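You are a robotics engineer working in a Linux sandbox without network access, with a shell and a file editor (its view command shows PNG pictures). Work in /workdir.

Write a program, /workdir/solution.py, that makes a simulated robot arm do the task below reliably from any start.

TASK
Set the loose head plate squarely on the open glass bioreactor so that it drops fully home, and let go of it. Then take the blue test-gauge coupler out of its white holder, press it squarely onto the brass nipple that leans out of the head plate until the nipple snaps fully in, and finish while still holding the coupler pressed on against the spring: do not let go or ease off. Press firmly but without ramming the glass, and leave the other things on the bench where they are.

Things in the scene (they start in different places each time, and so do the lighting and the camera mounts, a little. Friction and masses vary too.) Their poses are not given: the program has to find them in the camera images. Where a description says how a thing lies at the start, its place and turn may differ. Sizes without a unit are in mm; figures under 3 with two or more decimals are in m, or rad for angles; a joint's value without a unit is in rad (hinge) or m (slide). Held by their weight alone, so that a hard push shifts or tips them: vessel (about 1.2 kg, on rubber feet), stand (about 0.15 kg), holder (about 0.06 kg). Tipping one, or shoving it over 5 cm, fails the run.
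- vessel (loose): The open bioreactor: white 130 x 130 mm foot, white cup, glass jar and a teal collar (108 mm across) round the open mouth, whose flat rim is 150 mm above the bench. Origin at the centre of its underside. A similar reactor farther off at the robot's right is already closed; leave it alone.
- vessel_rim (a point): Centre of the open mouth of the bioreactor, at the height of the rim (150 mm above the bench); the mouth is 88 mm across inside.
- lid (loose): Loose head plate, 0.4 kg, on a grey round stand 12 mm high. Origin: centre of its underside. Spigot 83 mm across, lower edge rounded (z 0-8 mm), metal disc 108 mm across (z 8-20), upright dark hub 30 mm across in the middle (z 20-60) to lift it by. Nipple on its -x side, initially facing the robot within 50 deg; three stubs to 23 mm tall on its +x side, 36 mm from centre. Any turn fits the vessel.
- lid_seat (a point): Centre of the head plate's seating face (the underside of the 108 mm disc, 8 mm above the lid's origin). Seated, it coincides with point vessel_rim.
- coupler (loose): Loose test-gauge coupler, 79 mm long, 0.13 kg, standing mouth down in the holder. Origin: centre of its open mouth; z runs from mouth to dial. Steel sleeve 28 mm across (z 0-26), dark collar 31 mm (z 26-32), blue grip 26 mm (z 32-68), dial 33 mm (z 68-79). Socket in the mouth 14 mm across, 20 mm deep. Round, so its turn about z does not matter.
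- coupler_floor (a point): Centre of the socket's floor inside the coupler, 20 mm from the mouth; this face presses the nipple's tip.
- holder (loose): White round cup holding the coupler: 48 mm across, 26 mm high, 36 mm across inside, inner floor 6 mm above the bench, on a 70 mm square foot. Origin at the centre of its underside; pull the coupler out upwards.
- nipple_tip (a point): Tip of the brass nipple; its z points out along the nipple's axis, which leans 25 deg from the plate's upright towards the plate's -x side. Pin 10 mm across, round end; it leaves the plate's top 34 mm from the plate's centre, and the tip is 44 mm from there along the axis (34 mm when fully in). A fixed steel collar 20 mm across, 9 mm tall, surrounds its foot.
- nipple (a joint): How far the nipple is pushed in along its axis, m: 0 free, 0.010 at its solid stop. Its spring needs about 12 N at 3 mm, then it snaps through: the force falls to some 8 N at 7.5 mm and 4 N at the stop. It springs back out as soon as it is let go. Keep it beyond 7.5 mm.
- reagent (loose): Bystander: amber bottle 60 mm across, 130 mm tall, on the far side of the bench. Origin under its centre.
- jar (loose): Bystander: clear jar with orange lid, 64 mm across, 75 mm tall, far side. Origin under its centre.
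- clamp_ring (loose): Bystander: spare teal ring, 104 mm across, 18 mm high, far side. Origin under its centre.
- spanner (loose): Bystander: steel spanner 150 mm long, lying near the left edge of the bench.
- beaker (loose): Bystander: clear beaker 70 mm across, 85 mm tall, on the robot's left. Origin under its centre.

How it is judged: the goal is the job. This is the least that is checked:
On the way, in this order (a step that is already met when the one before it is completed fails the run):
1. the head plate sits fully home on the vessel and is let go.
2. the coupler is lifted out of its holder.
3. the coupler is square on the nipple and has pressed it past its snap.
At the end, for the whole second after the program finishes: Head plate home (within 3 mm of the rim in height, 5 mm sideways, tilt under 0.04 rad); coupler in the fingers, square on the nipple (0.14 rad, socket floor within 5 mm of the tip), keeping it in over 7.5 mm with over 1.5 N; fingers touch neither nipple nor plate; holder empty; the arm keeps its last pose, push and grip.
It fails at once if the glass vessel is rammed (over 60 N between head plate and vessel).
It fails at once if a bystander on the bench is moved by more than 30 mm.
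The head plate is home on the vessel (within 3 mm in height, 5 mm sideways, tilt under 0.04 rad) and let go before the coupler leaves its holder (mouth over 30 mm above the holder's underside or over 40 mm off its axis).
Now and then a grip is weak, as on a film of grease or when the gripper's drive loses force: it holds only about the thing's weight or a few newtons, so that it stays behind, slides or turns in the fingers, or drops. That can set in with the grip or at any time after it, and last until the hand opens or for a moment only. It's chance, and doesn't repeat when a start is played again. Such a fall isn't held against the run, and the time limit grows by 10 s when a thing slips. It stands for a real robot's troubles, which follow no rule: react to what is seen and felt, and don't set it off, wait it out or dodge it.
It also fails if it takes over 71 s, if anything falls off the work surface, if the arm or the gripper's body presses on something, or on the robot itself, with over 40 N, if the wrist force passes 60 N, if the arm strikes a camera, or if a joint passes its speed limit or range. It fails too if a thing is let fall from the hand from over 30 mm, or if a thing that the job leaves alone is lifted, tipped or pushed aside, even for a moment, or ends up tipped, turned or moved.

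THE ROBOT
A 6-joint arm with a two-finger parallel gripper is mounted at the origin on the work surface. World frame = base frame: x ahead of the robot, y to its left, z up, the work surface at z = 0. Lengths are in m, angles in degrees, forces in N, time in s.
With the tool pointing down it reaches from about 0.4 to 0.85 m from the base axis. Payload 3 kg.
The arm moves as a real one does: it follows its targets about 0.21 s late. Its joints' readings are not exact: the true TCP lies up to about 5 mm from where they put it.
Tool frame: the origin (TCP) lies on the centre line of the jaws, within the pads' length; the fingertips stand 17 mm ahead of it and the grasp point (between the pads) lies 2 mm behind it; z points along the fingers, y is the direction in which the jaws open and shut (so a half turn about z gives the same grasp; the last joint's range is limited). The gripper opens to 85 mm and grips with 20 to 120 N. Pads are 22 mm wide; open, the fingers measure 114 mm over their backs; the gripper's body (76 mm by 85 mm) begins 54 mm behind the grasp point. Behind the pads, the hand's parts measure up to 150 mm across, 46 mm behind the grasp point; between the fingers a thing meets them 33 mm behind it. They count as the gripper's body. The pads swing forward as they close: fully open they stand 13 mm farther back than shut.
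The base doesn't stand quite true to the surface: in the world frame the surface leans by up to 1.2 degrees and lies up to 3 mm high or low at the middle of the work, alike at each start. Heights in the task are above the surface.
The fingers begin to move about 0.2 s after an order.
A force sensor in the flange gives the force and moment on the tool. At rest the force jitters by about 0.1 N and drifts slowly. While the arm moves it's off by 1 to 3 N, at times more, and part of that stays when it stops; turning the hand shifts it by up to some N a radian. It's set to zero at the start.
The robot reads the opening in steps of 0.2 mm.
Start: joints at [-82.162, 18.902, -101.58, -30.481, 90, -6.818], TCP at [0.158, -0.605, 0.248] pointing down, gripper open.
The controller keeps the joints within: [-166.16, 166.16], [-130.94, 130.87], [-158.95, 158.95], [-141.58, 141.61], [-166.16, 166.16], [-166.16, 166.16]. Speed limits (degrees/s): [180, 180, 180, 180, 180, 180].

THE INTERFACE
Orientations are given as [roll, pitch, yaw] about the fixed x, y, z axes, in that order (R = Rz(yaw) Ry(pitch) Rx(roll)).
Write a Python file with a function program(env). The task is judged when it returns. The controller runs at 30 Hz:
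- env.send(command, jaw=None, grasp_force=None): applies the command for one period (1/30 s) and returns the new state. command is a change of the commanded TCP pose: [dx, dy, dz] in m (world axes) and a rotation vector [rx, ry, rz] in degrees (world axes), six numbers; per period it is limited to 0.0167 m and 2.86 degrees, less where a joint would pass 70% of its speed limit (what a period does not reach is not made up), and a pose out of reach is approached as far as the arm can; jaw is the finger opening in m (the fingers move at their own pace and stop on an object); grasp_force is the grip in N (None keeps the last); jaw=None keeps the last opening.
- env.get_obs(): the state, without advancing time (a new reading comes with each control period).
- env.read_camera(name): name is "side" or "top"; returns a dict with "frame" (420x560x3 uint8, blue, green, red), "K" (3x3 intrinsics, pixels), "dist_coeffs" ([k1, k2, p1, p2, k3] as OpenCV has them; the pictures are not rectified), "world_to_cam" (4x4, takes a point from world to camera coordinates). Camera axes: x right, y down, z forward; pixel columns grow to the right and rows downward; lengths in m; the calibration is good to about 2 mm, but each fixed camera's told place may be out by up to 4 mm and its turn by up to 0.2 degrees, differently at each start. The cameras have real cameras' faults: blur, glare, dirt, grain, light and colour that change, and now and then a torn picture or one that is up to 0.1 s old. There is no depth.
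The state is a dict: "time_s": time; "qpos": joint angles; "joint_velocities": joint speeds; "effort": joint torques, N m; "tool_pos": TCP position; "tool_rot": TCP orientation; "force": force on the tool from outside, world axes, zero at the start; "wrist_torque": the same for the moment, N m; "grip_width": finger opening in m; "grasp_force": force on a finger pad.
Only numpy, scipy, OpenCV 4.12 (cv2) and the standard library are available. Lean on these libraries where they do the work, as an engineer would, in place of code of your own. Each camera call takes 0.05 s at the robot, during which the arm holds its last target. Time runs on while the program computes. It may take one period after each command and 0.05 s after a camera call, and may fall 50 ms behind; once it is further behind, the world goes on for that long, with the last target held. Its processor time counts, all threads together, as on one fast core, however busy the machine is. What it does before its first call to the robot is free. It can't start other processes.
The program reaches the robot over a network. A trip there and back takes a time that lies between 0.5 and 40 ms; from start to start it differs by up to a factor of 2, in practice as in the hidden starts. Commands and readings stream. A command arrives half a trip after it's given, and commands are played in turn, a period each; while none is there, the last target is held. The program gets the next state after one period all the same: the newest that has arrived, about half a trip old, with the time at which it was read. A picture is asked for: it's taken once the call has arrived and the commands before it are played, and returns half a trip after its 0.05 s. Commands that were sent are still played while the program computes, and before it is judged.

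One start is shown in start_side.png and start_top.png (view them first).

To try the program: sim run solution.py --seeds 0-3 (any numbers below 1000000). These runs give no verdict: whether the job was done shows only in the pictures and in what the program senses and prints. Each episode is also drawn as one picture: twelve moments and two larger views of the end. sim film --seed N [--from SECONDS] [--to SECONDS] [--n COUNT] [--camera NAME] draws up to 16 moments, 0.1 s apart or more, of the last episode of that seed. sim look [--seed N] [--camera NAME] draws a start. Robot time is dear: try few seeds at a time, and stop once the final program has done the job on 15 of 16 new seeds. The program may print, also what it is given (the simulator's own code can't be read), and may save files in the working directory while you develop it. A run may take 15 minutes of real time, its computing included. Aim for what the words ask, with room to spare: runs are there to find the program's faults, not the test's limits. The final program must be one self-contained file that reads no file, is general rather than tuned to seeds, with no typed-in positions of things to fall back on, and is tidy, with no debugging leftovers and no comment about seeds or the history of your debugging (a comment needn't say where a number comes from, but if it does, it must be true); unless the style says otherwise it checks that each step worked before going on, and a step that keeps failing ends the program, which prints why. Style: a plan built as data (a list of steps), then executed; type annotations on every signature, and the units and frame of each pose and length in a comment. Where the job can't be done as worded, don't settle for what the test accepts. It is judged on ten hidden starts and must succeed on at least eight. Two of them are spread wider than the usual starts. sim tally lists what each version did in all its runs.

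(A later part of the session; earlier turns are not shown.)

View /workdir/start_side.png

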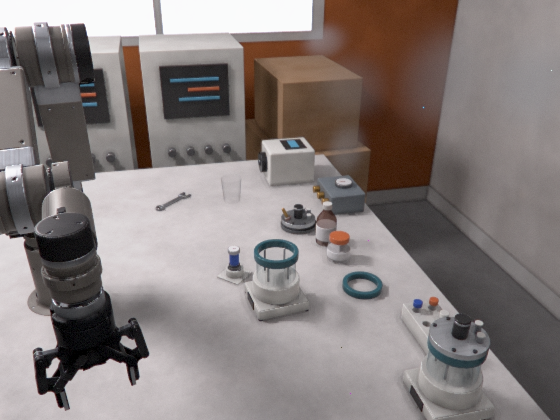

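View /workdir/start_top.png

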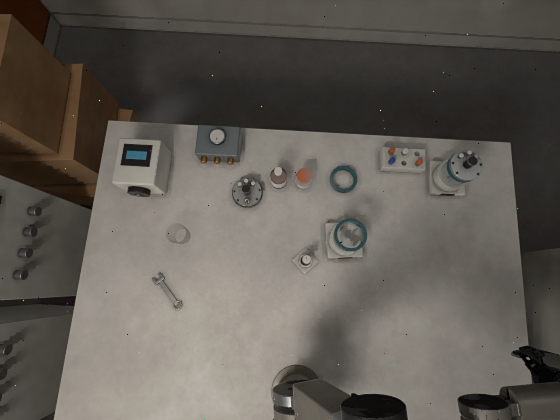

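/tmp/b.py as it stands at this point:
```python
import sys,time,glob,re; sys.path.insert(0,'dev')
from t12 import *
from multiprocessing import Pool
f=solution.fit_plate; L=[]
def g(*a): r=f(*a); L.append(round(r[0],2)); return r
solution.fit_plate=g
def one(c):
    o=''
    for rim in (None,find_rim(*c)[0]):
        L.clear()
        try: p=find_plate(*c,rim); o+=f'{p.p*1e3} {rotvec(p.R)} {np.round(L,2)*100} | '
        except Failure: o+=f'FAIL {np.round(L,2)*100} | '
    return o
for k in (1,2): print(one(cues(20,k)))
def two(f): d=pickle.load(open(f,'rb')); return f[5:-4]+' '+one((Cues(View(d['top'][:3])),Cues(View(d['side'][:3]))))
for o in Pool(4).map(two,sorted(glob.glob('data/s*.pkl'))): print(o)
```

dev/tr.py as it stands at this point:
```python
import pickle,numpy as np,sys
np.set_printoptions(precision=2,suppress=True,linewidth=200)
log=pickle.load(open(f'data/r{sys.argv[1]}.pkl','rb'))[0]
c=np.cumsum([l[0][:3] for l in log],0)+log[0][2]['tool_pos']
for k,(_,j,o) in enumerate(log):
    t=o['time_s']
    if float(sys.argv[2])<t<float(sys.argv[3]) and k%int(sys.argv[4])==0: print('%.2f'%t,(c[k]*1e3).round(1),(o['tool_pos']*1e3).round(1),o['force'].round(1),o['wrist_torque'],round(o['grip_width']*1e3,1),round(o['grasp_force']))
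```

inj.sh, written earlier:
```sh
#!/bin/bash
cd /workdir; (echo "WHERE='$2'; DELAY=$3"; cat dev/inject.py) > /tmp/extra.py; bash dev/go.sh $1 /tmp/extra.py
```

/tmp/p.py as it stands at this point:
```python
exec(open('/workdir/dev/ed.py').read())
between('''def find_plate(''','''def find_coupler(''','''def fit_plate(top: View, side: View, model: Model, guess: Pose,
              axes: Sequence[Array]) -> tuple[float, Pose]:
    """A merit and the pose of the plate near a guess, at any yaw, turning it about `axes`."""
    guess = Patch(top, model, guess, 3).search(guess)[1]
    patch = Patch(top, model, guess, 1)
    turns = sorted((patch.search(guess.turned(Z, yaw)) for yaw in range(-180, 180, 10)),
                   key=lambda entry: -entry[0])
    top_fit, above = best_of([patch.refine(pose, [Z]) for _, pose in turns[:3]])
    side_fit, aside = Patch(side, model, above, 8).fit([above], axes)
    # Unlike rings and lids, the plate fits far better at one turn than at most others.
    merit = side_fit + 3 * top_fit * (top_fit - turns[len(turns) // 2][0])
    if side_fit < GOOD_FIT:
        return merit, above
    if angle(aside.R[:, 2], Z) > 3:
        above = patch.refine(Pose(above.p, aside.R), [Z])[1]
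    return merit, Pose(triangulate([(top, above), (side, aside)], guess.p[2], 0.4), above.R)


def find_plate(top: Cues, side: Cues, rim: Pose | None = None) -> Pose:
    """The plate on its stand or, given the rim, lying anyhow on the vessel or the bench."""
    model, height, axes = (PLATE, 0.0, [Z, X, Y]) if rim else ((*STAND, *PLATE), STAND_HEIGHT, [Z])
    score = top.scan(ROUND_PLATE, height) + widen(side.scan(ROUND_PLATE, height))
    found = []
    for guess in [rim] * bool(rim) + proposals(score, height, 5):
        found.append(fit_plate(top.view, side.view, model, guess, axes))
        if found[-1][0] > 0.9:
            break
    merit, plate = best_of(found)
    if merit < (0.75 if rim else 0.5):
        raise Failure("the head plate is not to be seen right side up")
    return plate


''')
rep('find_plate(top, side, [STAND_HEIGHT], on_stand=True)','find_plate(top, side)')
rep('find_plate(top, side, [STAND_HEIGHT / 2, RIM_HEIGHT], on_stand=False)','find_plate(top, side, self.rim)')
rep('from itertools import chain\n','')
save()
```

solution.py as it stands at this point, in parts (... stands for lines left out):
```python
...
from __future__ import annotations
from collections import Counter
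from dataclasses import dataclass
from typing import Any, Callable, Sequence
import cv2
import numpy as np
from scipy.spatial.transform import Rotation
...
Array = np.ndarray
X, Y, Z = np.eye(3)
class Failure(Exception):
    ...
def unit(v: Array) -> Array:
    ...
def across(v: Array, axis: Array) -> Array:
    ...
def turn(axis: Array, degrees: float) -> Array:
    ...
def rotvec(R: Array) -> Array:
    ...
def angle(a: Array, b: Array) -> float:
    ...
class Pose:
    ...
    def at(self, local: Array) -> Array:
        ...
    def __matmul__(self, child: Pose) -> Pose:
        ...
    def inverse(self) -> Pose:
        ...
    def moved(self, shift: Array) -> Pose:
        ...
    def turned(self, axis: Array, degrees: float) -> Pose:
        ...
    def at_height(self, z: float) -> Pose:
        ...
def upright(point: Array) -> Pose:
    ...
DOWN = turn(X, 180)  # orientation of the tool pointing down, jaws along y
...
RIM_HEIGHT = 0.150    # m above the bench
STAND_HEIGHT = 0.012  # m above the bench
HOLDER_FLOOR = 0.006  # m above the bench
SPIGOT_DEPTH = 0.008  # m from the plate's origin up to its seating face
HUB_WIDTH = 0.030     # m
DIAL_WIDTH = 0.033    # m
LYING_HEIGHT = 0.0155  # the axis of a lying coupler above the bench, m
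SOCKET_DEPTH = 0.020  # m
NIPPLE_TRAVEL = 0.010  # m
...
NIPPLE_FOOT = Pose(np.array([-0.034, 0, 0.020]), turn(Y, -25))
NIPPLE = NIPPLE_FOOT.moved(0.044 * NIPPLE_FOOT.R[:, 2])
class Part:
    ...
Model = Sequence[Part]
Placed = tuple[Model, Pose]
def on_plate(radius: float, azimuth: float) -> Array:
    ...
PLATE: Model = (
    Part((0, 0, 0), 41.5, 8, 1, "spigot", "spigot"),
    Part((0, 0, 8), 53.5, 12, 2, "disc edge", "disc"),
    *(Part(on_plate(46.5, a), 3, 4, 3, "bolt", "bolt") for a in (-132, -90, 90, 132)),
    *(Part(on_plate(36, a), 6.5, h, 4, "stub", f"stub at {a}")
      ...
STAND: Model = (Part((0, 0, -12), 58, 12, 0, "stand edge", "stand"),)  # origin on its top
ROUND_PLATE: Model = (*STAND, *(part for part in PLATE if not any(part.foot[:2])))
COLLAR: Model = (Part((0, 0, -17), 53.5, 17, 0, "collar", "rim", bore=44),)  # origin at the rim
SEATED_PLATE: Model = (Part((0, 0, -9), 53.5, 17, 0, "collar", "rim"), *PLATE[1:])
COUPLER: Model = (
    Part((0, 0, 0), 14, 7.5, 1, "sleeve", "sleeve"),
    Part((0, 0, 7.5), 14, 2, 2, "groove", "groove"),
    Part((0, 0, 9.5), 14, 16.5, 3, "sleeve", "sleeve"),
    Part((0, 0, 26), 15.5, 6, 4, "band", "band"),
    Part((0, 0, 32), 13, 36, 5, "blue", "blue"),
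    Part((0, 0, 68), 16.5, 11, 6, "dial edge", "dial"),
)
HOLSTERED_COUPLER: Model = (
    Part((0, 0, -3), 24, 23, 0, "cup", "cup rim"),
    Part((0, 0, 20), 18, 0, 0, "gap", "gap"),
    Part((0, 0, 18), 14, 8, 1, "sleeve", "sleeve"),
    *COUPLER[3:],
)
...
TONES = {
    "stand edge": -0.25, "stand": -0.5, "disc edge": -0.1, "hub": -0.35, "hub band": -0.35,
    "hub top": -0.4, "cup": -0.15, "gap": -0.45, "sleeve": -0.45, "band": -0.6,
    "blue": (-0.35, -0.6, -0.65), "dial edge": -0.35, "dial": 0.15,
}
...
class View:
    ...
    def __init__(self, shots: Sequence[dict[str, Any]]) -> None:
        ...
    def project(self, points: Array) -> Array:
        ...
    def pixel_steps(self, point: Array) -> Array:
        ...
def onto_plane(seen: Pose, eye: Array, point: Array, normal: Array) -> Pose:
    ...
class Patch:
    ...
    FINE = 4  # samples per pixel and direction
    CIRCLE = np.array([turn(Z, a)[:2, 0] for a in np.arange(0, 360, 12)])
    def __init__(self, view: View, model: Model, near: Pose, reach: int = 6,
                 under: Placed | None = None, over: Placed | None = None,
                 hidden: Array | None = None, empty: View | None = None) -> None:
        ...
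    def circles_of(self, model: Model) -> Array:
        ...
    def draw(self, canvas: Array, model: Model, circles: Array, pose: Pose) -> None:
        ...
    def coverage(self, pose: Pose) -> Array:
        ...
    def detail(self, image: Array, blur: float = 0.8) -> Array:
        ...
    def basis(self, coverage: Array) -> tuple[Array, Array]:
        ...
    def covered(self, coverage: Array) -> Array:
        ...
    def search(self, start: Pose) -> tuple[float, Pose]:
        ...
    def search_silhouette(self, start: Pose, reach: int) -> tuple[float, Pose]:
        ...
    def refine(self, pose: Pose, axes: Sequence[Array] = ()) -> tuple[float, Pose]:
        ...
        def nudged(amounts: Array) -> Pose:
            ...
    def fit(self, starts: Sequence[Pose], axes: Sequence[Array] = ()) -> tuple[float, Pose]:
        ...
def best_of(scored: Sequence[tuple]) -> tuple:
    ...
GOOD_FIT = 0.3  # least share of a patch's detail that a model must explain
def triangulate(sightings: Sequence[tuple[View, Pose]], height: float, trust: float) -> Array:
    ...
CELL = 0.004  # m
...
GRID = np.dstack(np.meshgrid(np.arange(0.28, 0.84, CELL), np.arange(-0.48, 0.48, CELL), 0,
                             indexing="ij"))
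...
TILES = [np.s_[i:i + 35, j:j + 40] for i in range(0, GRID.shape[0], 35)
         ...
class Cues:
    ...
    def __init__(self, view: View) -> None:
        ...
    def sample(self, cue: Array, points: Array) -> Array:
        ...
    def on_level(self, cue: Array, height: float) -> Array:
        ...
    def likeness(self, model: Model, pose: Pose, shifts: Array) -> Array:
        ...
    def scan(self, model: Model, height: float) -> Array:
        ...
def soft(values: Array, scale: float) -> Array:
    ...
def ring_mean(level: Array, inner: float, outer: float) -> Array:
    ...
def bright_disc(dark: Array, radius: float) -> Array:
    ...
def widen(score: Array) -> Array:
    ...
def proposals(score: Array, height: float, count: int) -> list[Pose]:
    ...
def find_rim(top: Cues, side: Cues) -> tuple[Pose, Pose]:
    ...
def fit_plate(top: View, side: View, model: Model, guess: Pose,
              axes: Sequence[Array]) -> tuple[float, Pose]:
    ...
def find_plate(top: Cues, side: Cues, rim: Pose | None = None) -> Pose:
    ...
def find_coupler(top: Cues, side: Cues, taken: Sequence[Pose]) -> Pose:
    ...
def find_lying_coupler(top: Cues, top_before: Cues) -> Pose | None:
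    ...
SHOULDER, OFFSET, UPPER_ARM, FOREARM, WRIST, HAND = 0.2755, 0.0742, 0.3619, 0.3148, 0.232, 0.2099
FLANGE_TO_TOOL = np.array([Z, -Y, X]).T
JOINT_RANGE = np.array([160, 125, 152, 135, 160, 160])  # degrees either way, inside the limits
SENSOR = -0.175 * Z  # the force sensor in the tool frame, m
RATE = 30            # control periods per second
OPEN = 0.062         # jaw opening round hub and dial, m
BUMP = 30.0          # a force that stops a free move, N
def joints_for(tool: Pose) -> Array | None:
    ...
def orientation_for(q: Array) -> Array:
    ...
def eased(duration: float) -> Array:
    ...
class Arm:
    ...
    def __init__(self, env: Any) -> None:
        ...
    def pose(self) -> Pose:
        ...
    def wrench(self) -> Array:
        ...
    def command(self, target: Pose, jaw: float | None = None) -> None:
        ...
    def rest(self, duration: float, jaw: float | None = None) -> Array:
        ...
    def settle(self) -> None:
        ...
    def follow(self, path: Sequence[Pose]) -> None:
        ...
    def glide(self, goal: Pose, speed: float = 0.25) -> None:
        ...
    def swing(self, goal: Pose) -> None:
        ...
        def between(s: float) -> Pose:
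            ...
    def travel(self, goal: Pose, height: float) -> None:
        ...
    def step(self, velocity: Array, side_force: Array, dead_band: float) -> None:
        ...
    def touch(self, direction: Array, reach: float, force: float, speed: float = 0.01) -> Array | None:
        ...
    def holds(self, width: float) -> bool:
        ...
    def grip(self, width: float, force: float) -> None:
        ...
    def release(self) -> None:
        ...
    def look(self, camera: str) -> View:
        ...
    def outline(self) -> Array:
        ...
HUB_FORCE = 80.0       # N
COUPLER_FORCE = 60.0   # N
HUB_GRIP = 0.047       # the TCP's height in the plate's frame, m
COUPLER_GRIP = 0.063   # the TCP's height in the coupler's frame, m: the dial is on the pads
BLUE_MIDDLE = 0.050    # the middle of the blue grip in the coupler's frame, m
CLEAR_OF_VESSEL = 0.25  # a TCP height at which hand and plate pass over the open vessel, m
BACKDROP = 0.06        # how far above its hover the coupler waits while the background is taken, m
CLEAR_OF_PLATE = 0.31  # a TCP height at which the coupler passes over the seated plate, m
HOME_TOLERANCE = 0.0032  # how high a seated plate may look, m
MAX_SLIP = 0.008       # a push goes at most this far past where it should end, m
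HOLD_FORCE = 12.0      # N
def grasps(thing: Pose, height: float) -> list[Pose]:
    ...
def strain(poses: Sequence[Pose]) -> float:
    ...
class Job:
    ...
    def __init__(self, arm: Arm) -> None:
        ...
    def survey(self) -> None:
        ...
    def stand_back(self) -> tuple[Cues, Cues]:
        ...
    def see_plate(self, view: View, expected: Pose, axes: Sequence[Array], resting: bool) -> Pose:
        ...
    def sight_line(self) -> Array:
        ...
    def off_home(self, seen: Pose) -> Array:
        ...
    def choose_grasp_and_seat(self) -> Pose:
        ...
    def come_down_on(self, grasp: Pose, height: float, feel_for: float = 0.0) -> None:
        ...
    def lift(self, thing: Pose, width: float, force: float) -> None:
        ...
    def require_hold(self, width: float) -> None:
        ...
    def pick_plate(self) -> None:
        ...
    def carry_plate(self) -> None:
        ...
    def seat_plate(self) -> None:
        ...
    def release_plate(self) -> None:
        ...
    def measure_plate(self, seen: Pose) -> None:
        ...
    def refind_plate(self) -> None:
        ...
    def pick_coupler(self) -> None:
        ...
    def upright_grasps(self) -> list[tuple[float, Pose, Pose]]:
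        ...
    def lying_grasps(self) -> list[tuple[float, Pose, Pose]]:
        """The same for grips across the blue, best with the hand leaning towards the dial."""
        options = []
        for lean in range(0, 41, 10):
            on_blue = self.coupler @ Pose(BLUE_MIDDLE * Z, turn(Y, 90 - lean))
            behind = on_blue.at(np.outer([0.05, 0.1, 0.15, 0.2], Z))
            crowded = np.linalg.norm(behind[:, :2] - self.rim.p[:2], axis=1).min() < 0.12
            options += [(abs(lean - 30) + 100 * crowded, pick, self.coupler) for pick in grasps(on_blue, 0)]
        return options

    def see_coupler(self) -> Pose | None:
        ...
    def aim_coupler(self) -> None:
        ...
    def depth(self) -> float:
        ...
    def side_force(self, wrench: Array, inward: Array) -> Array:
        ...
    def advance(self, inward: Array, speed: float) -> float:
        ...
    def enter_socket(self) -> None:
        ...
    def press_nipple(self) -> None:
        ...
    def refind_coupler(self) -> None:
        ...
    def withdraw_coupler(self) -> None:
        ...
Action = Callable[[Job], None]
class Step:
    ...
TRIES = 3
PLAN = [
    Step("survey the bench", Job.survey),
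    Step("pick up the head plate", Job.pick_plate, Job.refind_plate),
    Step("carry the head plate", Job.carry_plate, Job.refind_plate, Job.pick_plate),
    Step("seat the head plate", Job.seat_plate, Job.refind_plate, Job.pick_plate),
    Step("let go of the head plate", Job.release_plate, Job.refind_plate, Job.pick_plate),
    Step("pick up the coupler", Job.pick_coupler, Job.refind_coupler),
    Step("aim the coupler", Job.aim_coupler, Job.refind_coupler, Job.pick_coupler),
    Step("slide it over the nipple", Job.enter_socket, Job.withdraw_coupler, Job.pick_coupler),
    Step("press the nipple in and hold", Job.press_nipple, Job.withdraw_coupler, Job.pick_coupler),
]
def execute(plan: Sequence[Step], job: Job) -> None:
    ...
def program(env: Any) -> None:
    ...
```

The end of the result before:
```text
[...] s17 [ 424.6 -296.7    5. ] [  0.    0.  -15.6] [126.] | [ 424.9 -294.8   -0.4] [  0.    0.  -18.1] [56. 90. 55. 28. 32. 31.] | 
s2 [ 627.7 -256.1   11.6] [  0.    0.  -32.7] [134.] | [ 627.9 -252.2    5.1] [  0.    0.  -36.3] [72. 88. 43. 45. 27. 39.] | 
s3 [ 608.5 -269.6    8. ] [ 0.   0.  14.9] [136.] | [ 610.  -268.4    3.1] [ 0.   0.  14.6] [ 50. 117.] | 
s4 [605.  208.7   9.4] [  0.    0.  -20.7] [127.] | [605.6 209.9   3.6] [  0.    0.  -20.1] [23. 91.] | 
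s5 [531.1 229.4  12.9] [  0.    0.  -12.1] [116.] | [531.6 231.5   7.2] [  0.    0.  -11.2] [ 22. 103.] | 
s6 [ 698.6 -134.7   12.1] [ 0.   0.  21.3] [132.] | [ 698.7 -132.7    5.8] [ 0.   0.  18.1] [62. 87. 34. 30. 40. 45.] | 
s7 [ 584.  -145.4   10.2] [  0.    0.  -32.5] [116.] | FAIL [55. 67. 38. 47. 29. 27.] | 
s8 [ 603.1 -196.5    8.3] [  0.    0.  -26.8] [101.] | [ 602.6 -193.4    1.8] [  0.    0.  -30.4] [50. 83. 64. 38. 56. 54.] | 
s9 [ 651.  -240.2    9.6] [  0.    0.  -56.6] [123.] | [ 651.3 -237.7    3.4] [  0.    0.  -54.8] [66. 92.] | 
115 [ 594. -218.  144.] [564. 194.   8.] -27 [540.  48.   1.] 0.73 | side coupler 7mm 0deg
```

```bash
cd /workdir && cat > /tmp/p.py <<'E'
exec(open('/workdir/dev/ed.py').read())
between('''def find_plate(''','''def find_coupler(''','''def find_plate(top: Cues, side: Cues, rim: Pose | None = None) -> Pose:
    """The plate on its stand or, given the rim, also lying anyhow on the vessel or the bench."""
    score = top.scan(ROUND_PLATE, STAND_HEIGHT) + widen(side.scan(ROUND_PLATE, STAND_HEIGHT))
    places = proposals(score, STAND_HEIGHT, 4)
    guesses = [((*STAND, *PLATE), place, [Z]) for place in places]
    if rim:
        loose = [(PLATE, place, [Z, X, Y]) for place in (rim, *(p.at_height(0) for p in places))]
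        guesses = loose[:2] + guesses + loose[2:]
    found = []
    for model, guess, axes in guesses:
        found.append(fit_plate(top.view, side.view, model, guess, axes))
        if found[-1][0] > 1.1:
            break
    merit, plate = best_of(found)
    if merit < 0.75:
        raise Failure("the head plate is not to be seen right side up")
    return plate


''')
save()
E
python3 /tmp/p.py;OMP_NUM_THREADS=1 python3 /tmp/b.py | cut -d'|' -f2 | head -12;  OMP_NUM_THREADS=1 python3 dev/t10.py | grep -E '\||FAIL'
bash dev/inj.sh 21 aim_coupler 35;  bash dev/inj.sh 22 carry_plate 1
```

```text
 FAIL [57. 61. 62. 45. 28. 40. 51. 31. 40.] 
 FAIL [60. 66. 68. 44. 29. 40. 50. 34. 43.] 
 [ 625.  -234.2    7.9] [  0.    0.  -53.6] [ 47.  86. 123.] 
 [592.2 227.6   6.9] [ 0.   0.  13.3] [ 26. 103. 136.] 
 [527.1 206.    7.5] [  0.    0.  -14.6] [ 18. 121.] 
 [602.4 329.2  10.5] [ 0.   0.  -5.6] [ 21.  96. 132.] 
 [ 550.9 -264.6    6.5] [ 0.   0.  -8.4] [ 59. 103. 122.] 
 [ 488.4 -325.4    3.4] [  0.   0. -39.] [59. 83. 91. 62. 43. 25. 55. 47. 28.] 
 [ 514.1 -353.     7.7] [ 0.   0.  34.4] [ 54.  79. 113.] 
 [550.3 355.9   9.9] [ 0.   0.  10.4] [ 24.  94. 140.] 
 [ 583.8 -181.6    5.4] [ 0.   0.  45.9] [ 47.  76. 123.] 
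 [ 608.1 -244.     7.7] [  0.    0.  -48.6] [ 65.  96. 132.] 
115 [ 594. -218.  144.] [564. 194.   8.] -27 [540.  48.   1.] 0.72 | side coupler 7mm 0deg
seed 21: ran (39.38 s, 1.2 s of it while the program computed)
  peaks (forces smoothed over 0.04 s; joint_speed as a share of its limit): {'wrist_N': 12.13, 'joint_speed': 0.35}
      0.0 > survey the bench
      1.3 > pick up the head plate
      1.3 choose_grasp_and_seat rim [574.8 331.  144.8] plate [ 688.2 -138.2    6.6] [ 0.   0.  26.3] seat -10
      8.9 > carry the head plate
     12.6 see_plate fit 0.61 off [-1.8  0.4 49.2] rot [0.1 0.7 2.1]
     13.2 > seat the head plate
     14.5 touch [-2.6 -1.5 11.7] [ 8.6 43.8  7.7] at [576.7 331.5 194.7]
     14.7 see_plate fit 0.56 off [-0.9  0.2 12.5] rot [0.1 0.6 2.2]
     18.2 touch [-2.3 -1.8 11.7] [28.  37.6  9.4] at [577.1 325.7 186.8]
     18.4 see_plate fit 0.67 off [ 0.7 -0.1  1.9] rot [0.2 0.7 2.1]
     18.4 > let go of the head plate
     20.2 see_plate fit 0.61 off [ 1.6 -0.2  1. ] rot [-0.7 -0.6  0.2]
     20.2 > pick up the coupler
     27.1 > aim the coupler
    28.3 DROP at [ 522.5 -144.3  288. ]
    Could not aim the coupler: it slipped from the fingers.
     33.6 > pick up the coupler
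    Could not pick up the coupler: the coupler is out of reach.
     35.8 > pick up the coupler
    Could not pick up the coupler: the coupler is out of reach.
     38.0 > pick up the coupler
    Could not pick up the coupler: the coupler is out of reach.
    Giving up: could not pick up the coupler in 3 tries.
seed 21 drawn, picture: /workdir/pics/film_75_21.png
1 run

seed 22: ran (49.37 s, 1.25 s of it while the program computed)
  peaks (forces smoothed over 0.04 s; joint_speed as a share of its limit): {'wrist_N': 14.67, 'joint_speed': 0.3}
      0.0 > survey the bench
      0.9 > pick up the head plate
      0.9 choose_grasp_and_seat rim [487.  251.1 149.4] plate [ 677.3 -163.9   11. ] [  0.    0.  -36.3] seat -10
      8.3 > carry the head plate
    8.3 DROP at [ 676.1 -163.3   89.7]
    Could not carry the head plate: it slipped from the fingers.
     15.0 > pick up the head plate
     15.0 choose_grasp_and_seat rim [487.  251.  149.4] plate [ 672.8 -140.5    6.5] [  0.    0.  -33.2] seat -10
     23.1 > carry the head plate
     26.6 see_plate fit 0.70 off [ 0.5 -0.1 46.6] rot [0.1 0.4 0.1]
     27.2 > seat the head plate
     30.0 touch [-3.4 -1.4 17.2] [-14.7  55.4   0.3] at [488.3 252.8 184.8]
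     30.2 see_plate fit 0.76 off [ 0.1 -0.   0.9] rot [0.2 0.2 0.1]
     30.2 > let go of the head plate
     32.1 see_plate fit 0.74 off [ 0.6  0.1 -0.5] rot [-1.4 -0.2  0.7]
     32.1 > pick up the coupler
     37.8 > aim the coupler
     40.3 see_plate fit 0.73 off [ 0.4 -0.1  0.2] rot [0.  0.  1.4]
     41.4 see_coupler w 30.9 fit 0.62 innip [ 1.   0.7 33.7] ang 0.3 hand [-0.6  0.  63.3]
     42.3 see_coupler w 30.9 fit 0.80 innip [ 1.3  0.3 18.3] ang 0.2 hand [ 0.9 -0.  62.4]
     42.3 > slide it over the nipple
     45.2 > press the nipple in and hold
    Done: the nipple snapped at 11 N and is held at its stop with 15 N.
    first 2N at depth 19.2, end depth 31.2, max side 1.5, end side [ 0.2 -1.4] drift [0.9 0.1] end t 47.7
seed 22 drawn, picture: /workdir/pics/film_76_22.png
1 run
```

```bash
cd /workdir && cat > /tmp/c.py <<'E'
import sys; sys.path.insert(0,'.')
from solution import *
import pickle
TR=pickle.load(open('data/truth.pkl','rb')); rng=np.random.default_rng(0)
class A: target=Pose(np.array([.158,-.605,.248]),DOWN)
leans=range(0,61,10); spins=(0,20,-20,40,-40,60,-60,180)
PR=[];PK=[]
for s,t in TR.items():
    if s in(103,113): continue
    j=Job(A()); j.rim,j.plate=Pose(*t[0]),Pose(*t[1]); j.side_eye=View(pickle.load(open(f'data/s{s}.pkl','rb'))['side'][:3]).eye
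    j.choose_grasp_and_seat(); n=j.seat@NIPPLE
    def ok(lean,spin):
        for g in grasps(Pose(.05*Z,turn(Y,90-lean)),0):
            p=n.moved(-.03*n.R[:,2]).turned(n.R[:,2],spin)@g
            if np.isfinite(strain([p.moved(.06*n.R[:,2]+.06*Z),p])): return 1
        return 0
    pr=np.array([[ok(l,sp) for l in leans] for sp in spins])
    for k in range(12):
        p=np.array(t[2][0])+rng.random()*.6*(j.rim.p-t[2][0])+rng.normal(0,.04,3); p[2]=.0155
        c=upright(p).turned(Z,k*30)@Pose(.05*X,turn(Y,-90))
        PR.append(pr); PK.append([any(joints_for(g) is not None for g in grasps(c@Pose(.05*Z,turn(Y,90-l)),0)) for l in leans])
PR=np.array(PR);PK=np.array(PK); np.set_printoptions(precision=2)
print(PR.mean(0)); print(PK.mean(0))
for L in (5,6,7):
  for S in (1,3,5,7,8): print(L,S,(PR[:,:S,:L].max(1)*PK[:,:L]).max(1).mean().round(2))
E
python3 /tmp/c.py
```

```text
[[0.18 0.44 0.82 1.   1.   1.   1.  ]
 [0.13 0.46 0.72 0.97 1.   1.   1.  ]
 [0.33 0.69 0.82 1.   1.   1.   1.  ]
 [0.23 0.38 0.67 0.9  1.   1.   1.  ]
 [0.56 0.74 0.92 1.   1.   1.   1.  ]
 [0.28 0.49 0.69 0.92 1.   1.   1.  ]
 [0.38 0.85 1.   1.   1.   1.   1.  ]
 [0.   0.   0.   0.   0.   0.03 0.23]]
[0.99 0.99 0.94 0.78 0.7  0.65 0.6 ]
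5 1 0.94
5 3 0.98
5 5 0.99
5 7 1.0
5 8 1.0
6 1 0.94
6 3 0.98
6 5 0.99
6 7 1.0
6 8 1.0
7 1 0.94
7 3 0.98
7 5 0.99
7 7 1.0
7 8 1.0
```

```bash
cd /workdir && cat > /tmp/p.py <<'E'
exec(open('/workdir/dev/ed.py').read())
rep('for lean in range(0, 41, 10):','for lean in range(10, 41, 10):')
rep('''            options += [(abs(lean - 30) + 100 * crowded, pick, self.coupler) for pick in grasps(on_blue, 0)]
''','''            options += [(abs(lean - 30) + abs(spin) / 2 + 100 * crowded, pick,
                         self.coupler.turned(self.coupler.R[:, 2], spin))
                        for pick in grasps(on_blue, 0) for spin in range(-40, 41, 20)]
''')
save()
E
python3 /tmp/p.py; bash dev/inj.sh 21 aim_coupler 35;  bash dev/inj.sh 23 aim_coupler 45
```

```text
seed 21: ran (56.43 s, 1.23 s of it while the program computed)
  peaks (forces smoothed over 0.04 s; joint_speed as a share of its limit): {'wrist_N': 42.08, 'joint_speed': 0.48}
      0.0 > survey the bench
      1.3 > pick up the head plate
      1.3 choose_grasp_and_seat rim [574.8 331.  144.8] plate [ 688.2 -138.2    6.6] [ 0.   0.  26.3] seat -10
      8.9 > carry the head plate
     12.5 see_plate fit 0.67 off [-0.9  0.2 45.1] rot [-0.  -0.4 -2.3]
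     13.1 > seat the head plate
     14.3 touch [-2.  -1.9 12.7] [13.9 47.4  7.3] at [576.1 331.2 199. ]
     14.5 see_plate fit 0.56 off [ 0.1 -0.  12.3] rot [-0.  -0.5 -2.3]
     18.0 touch [-2.5 -1.7 12.1] [26.9 39.9  9.8] at [575.2 326.1 191. ]
     18.2 see_plate fit 0.65 off [-0.1  0.   2. ] rot [ 0.  -0.5 -2.3]
     18.2 > let go of the head plate
     20.1 see_plate fit 0.66 off [-0.1  0.2  0.8] rot [-1.1 -0.3  0.1]
     20.1 > pick up the coupler
     27.0 > aim the coupler
    28.1 DROP at [ 522.4 -144.5  288. ]
    Could not aim the coupler: it slipped from the fingers.
     33.5 > pick up the coupler
     41.0 touch [-22.4   6.   35.1] [169.5 336.3  36.5] at [ 450.2 -145.7    7.7]
     43.0 > aim the coupler
     46.8 see_plate fit 0.65 off [-0.4  0.1  1.3] rot [0.  0.  0.5]
     47.9 see_coupler w 23.9 fit 0.75 innip [-9.7  4.3 30.4] ang 0.2 hand [48.8  0.  20.5]
     48.8 see_coupler w 23.9 fit 0.73 innip [-0.1  0.9 17.7] ang 0.0 hand [48.4 -0.  19.3]
     48.8 > slide it over the nipple
     52.2 > press the nipple in and hold
    Done: the nipple snapped at 12 N and is held at its stop with 15 N.
    weak at [ 8. 41.] force 17.53709625452757
    first 2N at depth 21.2, end depth 30.8, max side 2.7, end side [ 1.1 -0.3] drift [ 2.1 -0.1] end t 54.8
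seed 21 drawn, picture: /workdir/pics/film_77_21.png
1 run

seed 23: stopped at 36.81 s: the arm or the gripper's body pressed on something with over 40 N (gripper body on lid_c1) (36.81 s, 0.6 s of it while the program computed)
  peaks (forces smoothed over 0.04 s; joint_speed as a share of its limit): {'wrist_N': 52.29, 'joint_speed': 0.45}
      0.0 > survey the bench
      0.9 > pick up the head plate
      0.9 choose_grasp_and_seat rim [491.  240.7 146.1] plate [ 638.1 -139.6    8.7] [  0.    0.  -12.9] seat -20
      8.2 > carry the head plate
     11.6 see_plate fit 0.74 off [ 1.1 -0.2 43.2] rot [ 0.1 -0.   2. ]
     12.1 > seat the head plate
     14.0 touch [-4.1 -1.4 14.6] [-78.4  79.1 -13.1] at [490.8 240.8 194.7]
     14.2 see_plate fit 0.73 off [ 0.4 -0.1  6. ] rot [ 0.  -0.1  2. ]
     17.6 touch [-2.1 -2.3 14.7] [ 9.9 22.8  4.8] at [491.2 246.  187.6]
     17.8 see_plate fit 0.76 off [-0.  -0.   1.3] rot [ 0.1 -0.2  2. ]
     17.8 > let go of the head plate
     19.7 see_plate fit 0.77 off [-0.1 -0.   1.1] rot [ 0.3 -0.1  2.2]
     19.7 > pick up the coupler
     26.8 > aim the coupler
    28.2 DROP at [406.6 113.7 309.1]
    Could not aim the coupler: it slipped from the fingers.
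     33.7 > pick up the coupler
seed 23 drawn, picture: /workdir/pics/film_78_23.png
1 run
```

View /workdir/pics/film_77_21.png

View /workdir/pics/film_78_23.png

```bash
cd /workdir; python3 dev/tr.py 21 38 41.6 3
```

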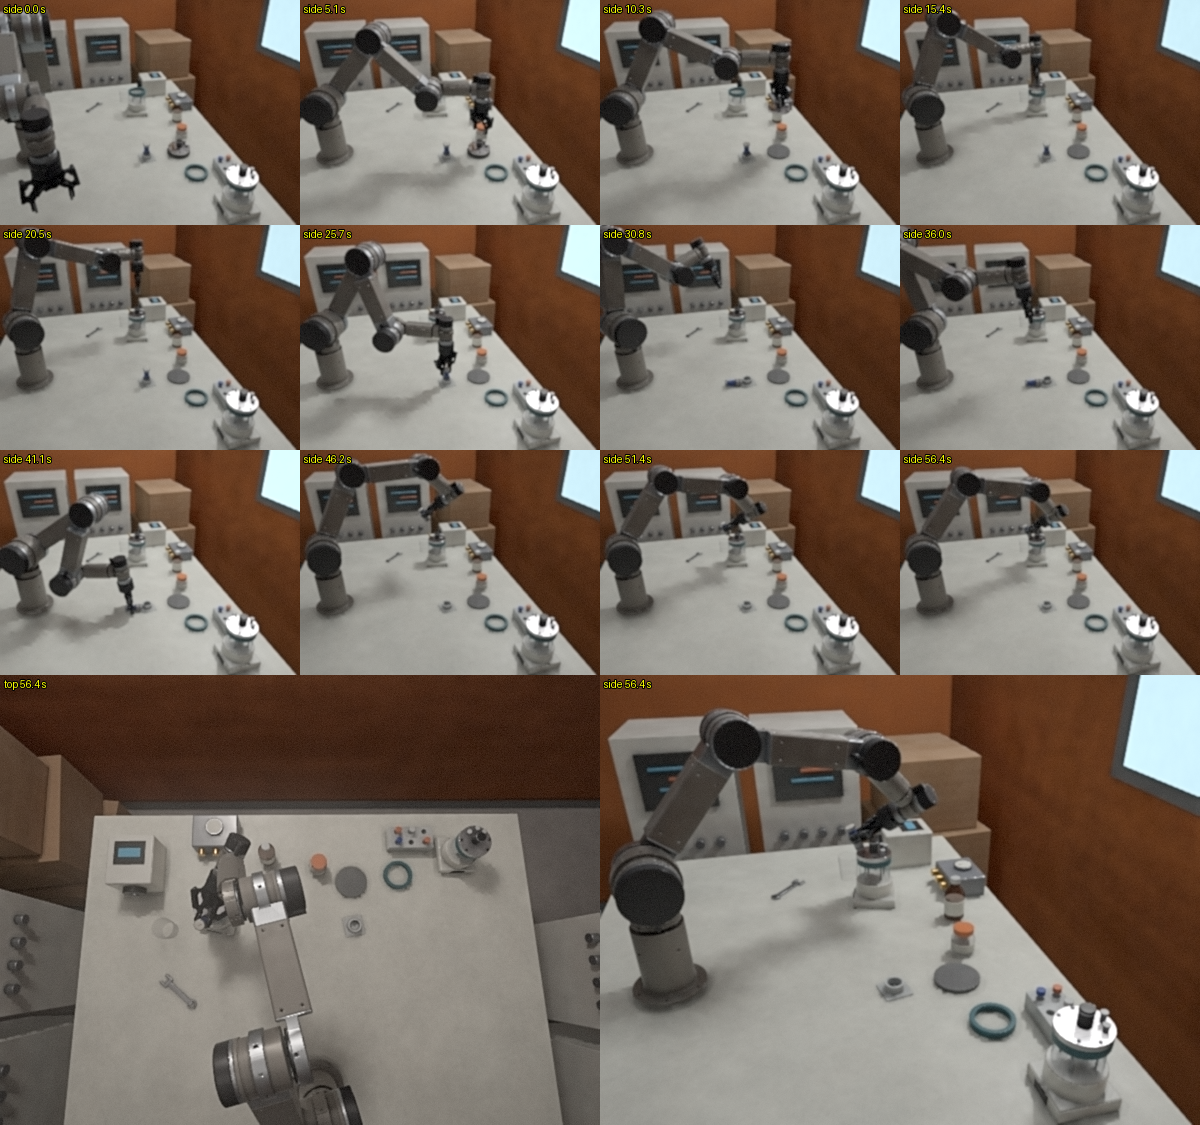

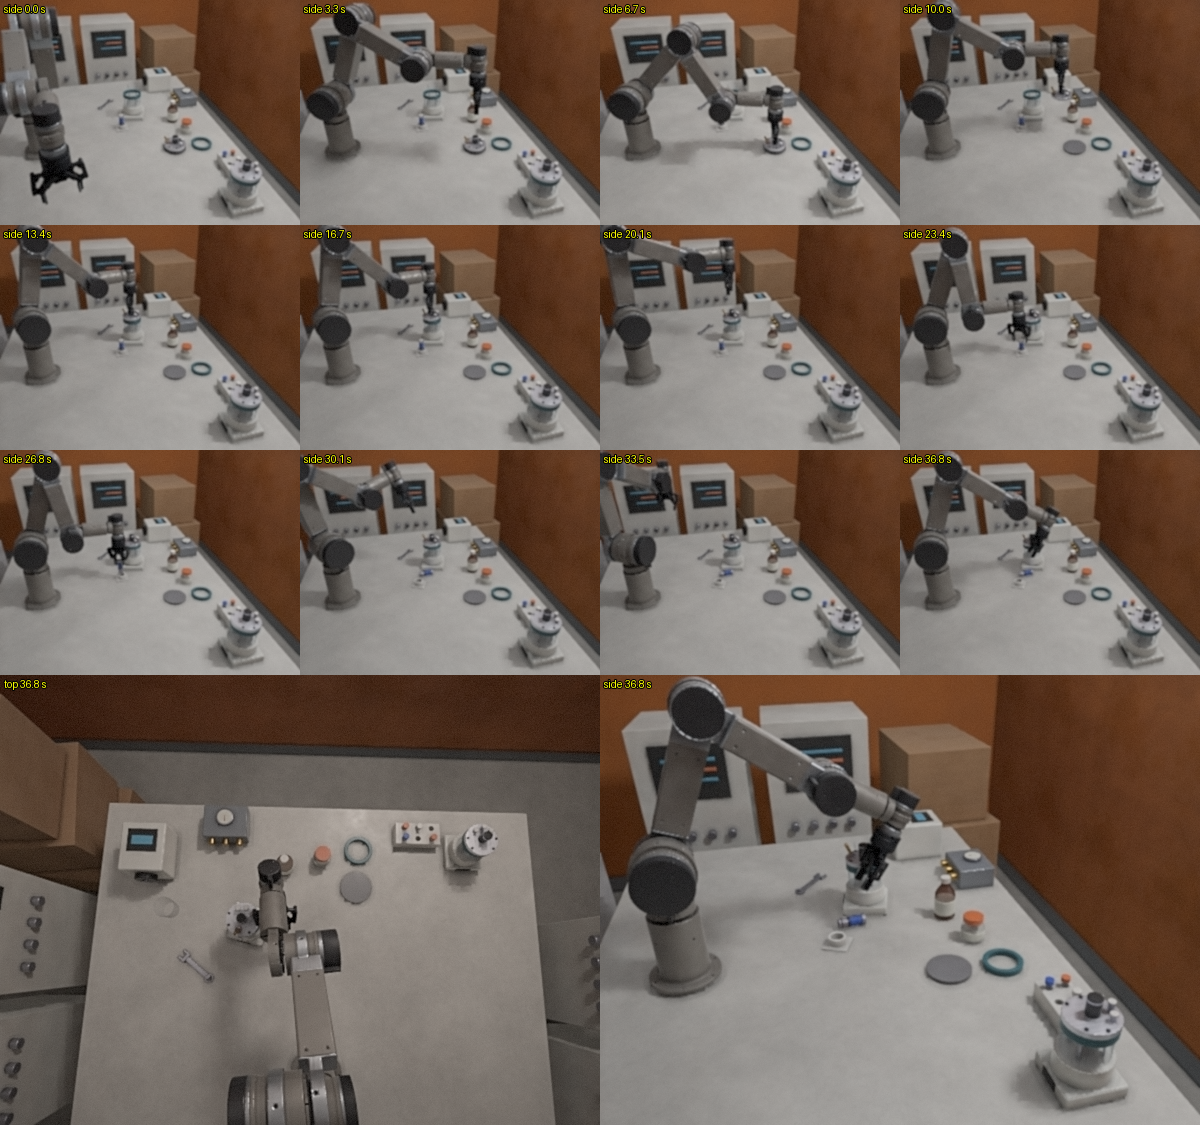

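```text
38.09 [ 441.2 -144.6   57.3] [ 438.  -143.7   70.8] [-1.2  1.  -0. ] [ 0.01  0.11 -0.01] 62.0 0
38.19 [ 443.4 -144.8   45. ] [ 438.5 -144.1   65.1] [-1.5  1.  -0. ] [-0.01  0.09  0.  ] 62.0 0
38.29 [ 445.6 -145.    32.7] [ 439.9 -144.8   57.1] [-1.1  0.7  0.8] [0.   0.1  0.01] 62.0 0
38.39 [ 446.8 -145.1   25.8] [ 441.6 -145.8   46.8] [-1.5  1.3  1.2] [ 0.01  0.12 -0.01] 62.0 0
38.49 [ 446.9 -145.1   25.3] [ 443.  -146.6   37. ] [-1.4  0.8 -0.6] [0.01 0.11 0.01] 62.0 0
38.59 [ 446.9 -145.1   25.3] [ 444.  -147.1   31. ] [-1.1  0.8 -0.3] [-0.    0.12 -0.01] 62.0 0
38.69 [ 446.9 -145.1   25.3] [ 444.8 -147.6   28.1] [-1.   0.2  0.1] [-0.03  0.12 -0.01] 62.0 0
38.79 [ 446.9 -145.1   25.3] [ 445.6 -146.9   26.9] [-1.1  0.4  0.5] [0.02 0.12 0.01] 62.0 0
38.89 [ 446.9 -145.1   25.3] [ 446.2 -146.2   26.4] [-1.3  0.6  0.4] [ 0.02  0.11 -0.  ] 62.0 0
38.99 [ 446.9 -145.1   24.9] [ 446.5 -145.7   26.1] [-1.2  0.8  0.3] [0.01 0.11 0.01] 62.0 0
39.09 [ 447.1 -145.2   23.8] [ 446.7 -145.4   25.9] [-1.2  0.9  0.4] [0.01 0.11 0.  ] 62.0 0
39.19 [ 447.3 -145.2   22.6] [ 446.9 -145.3   25.3] [-1.   0.4  1.1] [0.02 0.12 0.02] 62.0 0
39.29 [ 447.6 -145.2   21.4] [ 447.1 -145.2   24.3] [-0.9  0.4  0.4] [0.01 0.1  0.01] 62.0 0
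39.39 [ 447.8 -145.2   20.2] [ 447.3 -145.2   23.2] [-0.9  0.4 -0.1] [0.01 0.11 0.02] 62.0 0
39.49 [ 448.  -145.2   19. ] [ 447.6 -145.2   22.1] [-1.2  0.5 -0.1] [0.01 0.11 0.02] 62.0 0
39.59 [ 448.2 -145.3   17.8] [ 447.8 -145.2   20.9] [-1.1  0.7  0.3] [0.   0.1  0.01] 62.0 0
39.69 [ 448.4 -145.3   16.7] [ 448.  -145.2   19.7] [-1.2  0.6  0.2] [0.01 0.12 0.01] 62.0 0
39.79 [ 448.6 -145.3   15.5] [ 448.2 -145.3   18.6] [-1.2  1.3  0.9] [ 0.01  0.12 -0.  ] 62.0 0
39.89 [ 448.8 -145.3   14.3] [ 448.4 -145.3   17.4] [-1.4  1.2  0.5] [-0.    0.11 -0.  ] 62.0 0
39.99 [ 449.  -145.3   13.1] [ 448.6 -145.3   16.2] [-1.   0.2  0.4] [0.01 0.12 0.01] 62.0 0
40.09 [ 449.2 -145.3   11.9] [ 448.7 -145.5   15. ] [-1.2  0.1  1.1] [0.01 0.11 0.01] 62.0 0
40.19 [ 449.4 -145.4   10.8] [ 448.9 -145.6   13.8] [-1.4  0.5  0.2] [0.02 0.12 0.01] 62.0 0
40.29 [ 449.6 -145.4    9.6] [ 449.1 -145.6   12.6] [-1.3  0.3  0.8] [0.03 0.12 0.02] 62.0 0
40.39 [ 449.8 -145.4    8.4] [ 449.3 -145.6   11.4] [-1.4  0.7  0.3] [0.   0.12 0.  ] 62.0 0
40.49 [ 450.  -145.4    7.2] [ 449.5 -145.6   10.3] [-1.2  1.5  0.8] [0.01 0.12 0.  ] 62.0 0
40.59 [ 450.3 -145.4    6. ] [ 449.8 -145.6    9.1] [-1.2  1.   0.4] [0.01 0.11 0.01] 62.0 0
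40.69 [ 450.5 -145.5    4.8] [ 450.  -145.7    8.1] [-6.4  2.2 10.5] [0.58 0.89 0.17] 62.0 5
40.79 [ 450.3 -145.4    6. ] [ 450.2 -145.7    7.7] [-22.4   6.1  33.1] [1.62 3.3  0.35] 62.0 16
40.89 [ 450.3 -145.4    6. ] [ 450.2 -145.7    7.7] [-23.5   6.8  35.6] [1.7  3.47 0.37] 62.0 18
40.99 [ 450.3 -145.4    6. ] [ 450.2 -145.7    7.7] [-23.3   6.7  35.6] [1.71 3.48 0.37] 62.0 18
41.09 [ 450.3 -145.4    9.7] [ 450.2 -145.7    7.7] [-23.9   6.9  35.4] [1.72 3.48 0.37] 62.0 18
41.19 [ 450.3 -145.4   15.1] [ 450.2 -145.7    7.8] [-23.8   7.2  32.5] [1.75 3.58 0.38] 62.0 17
41.29 [ 450.3 -145.4   15.5] [ 451.4 -146.3   10.3] [-1.2  0.5 -0.4] [-0.01  0.08  0.  ] 62.0 0
41.39 [ 450.3 -145.4   15.5] [ 452.4 -146.9   13.3] [-1.1  0.5 -0.2] [-0.01  0.07  0.01] 62.0 0
41.49 [ 450.3 -145.4   15.5] [ 451.7 -146.5   14.9] [-1.1  0.8 -0.5] [-0.   0.1 -0. ] 54.9 0
41.59 [ 450.3 -145.4   15.5] [ 451.1 -146.2   15.6] [-1.1  0.5 -0.4] [-0.01  0.1   0.01] 43.4 0
```

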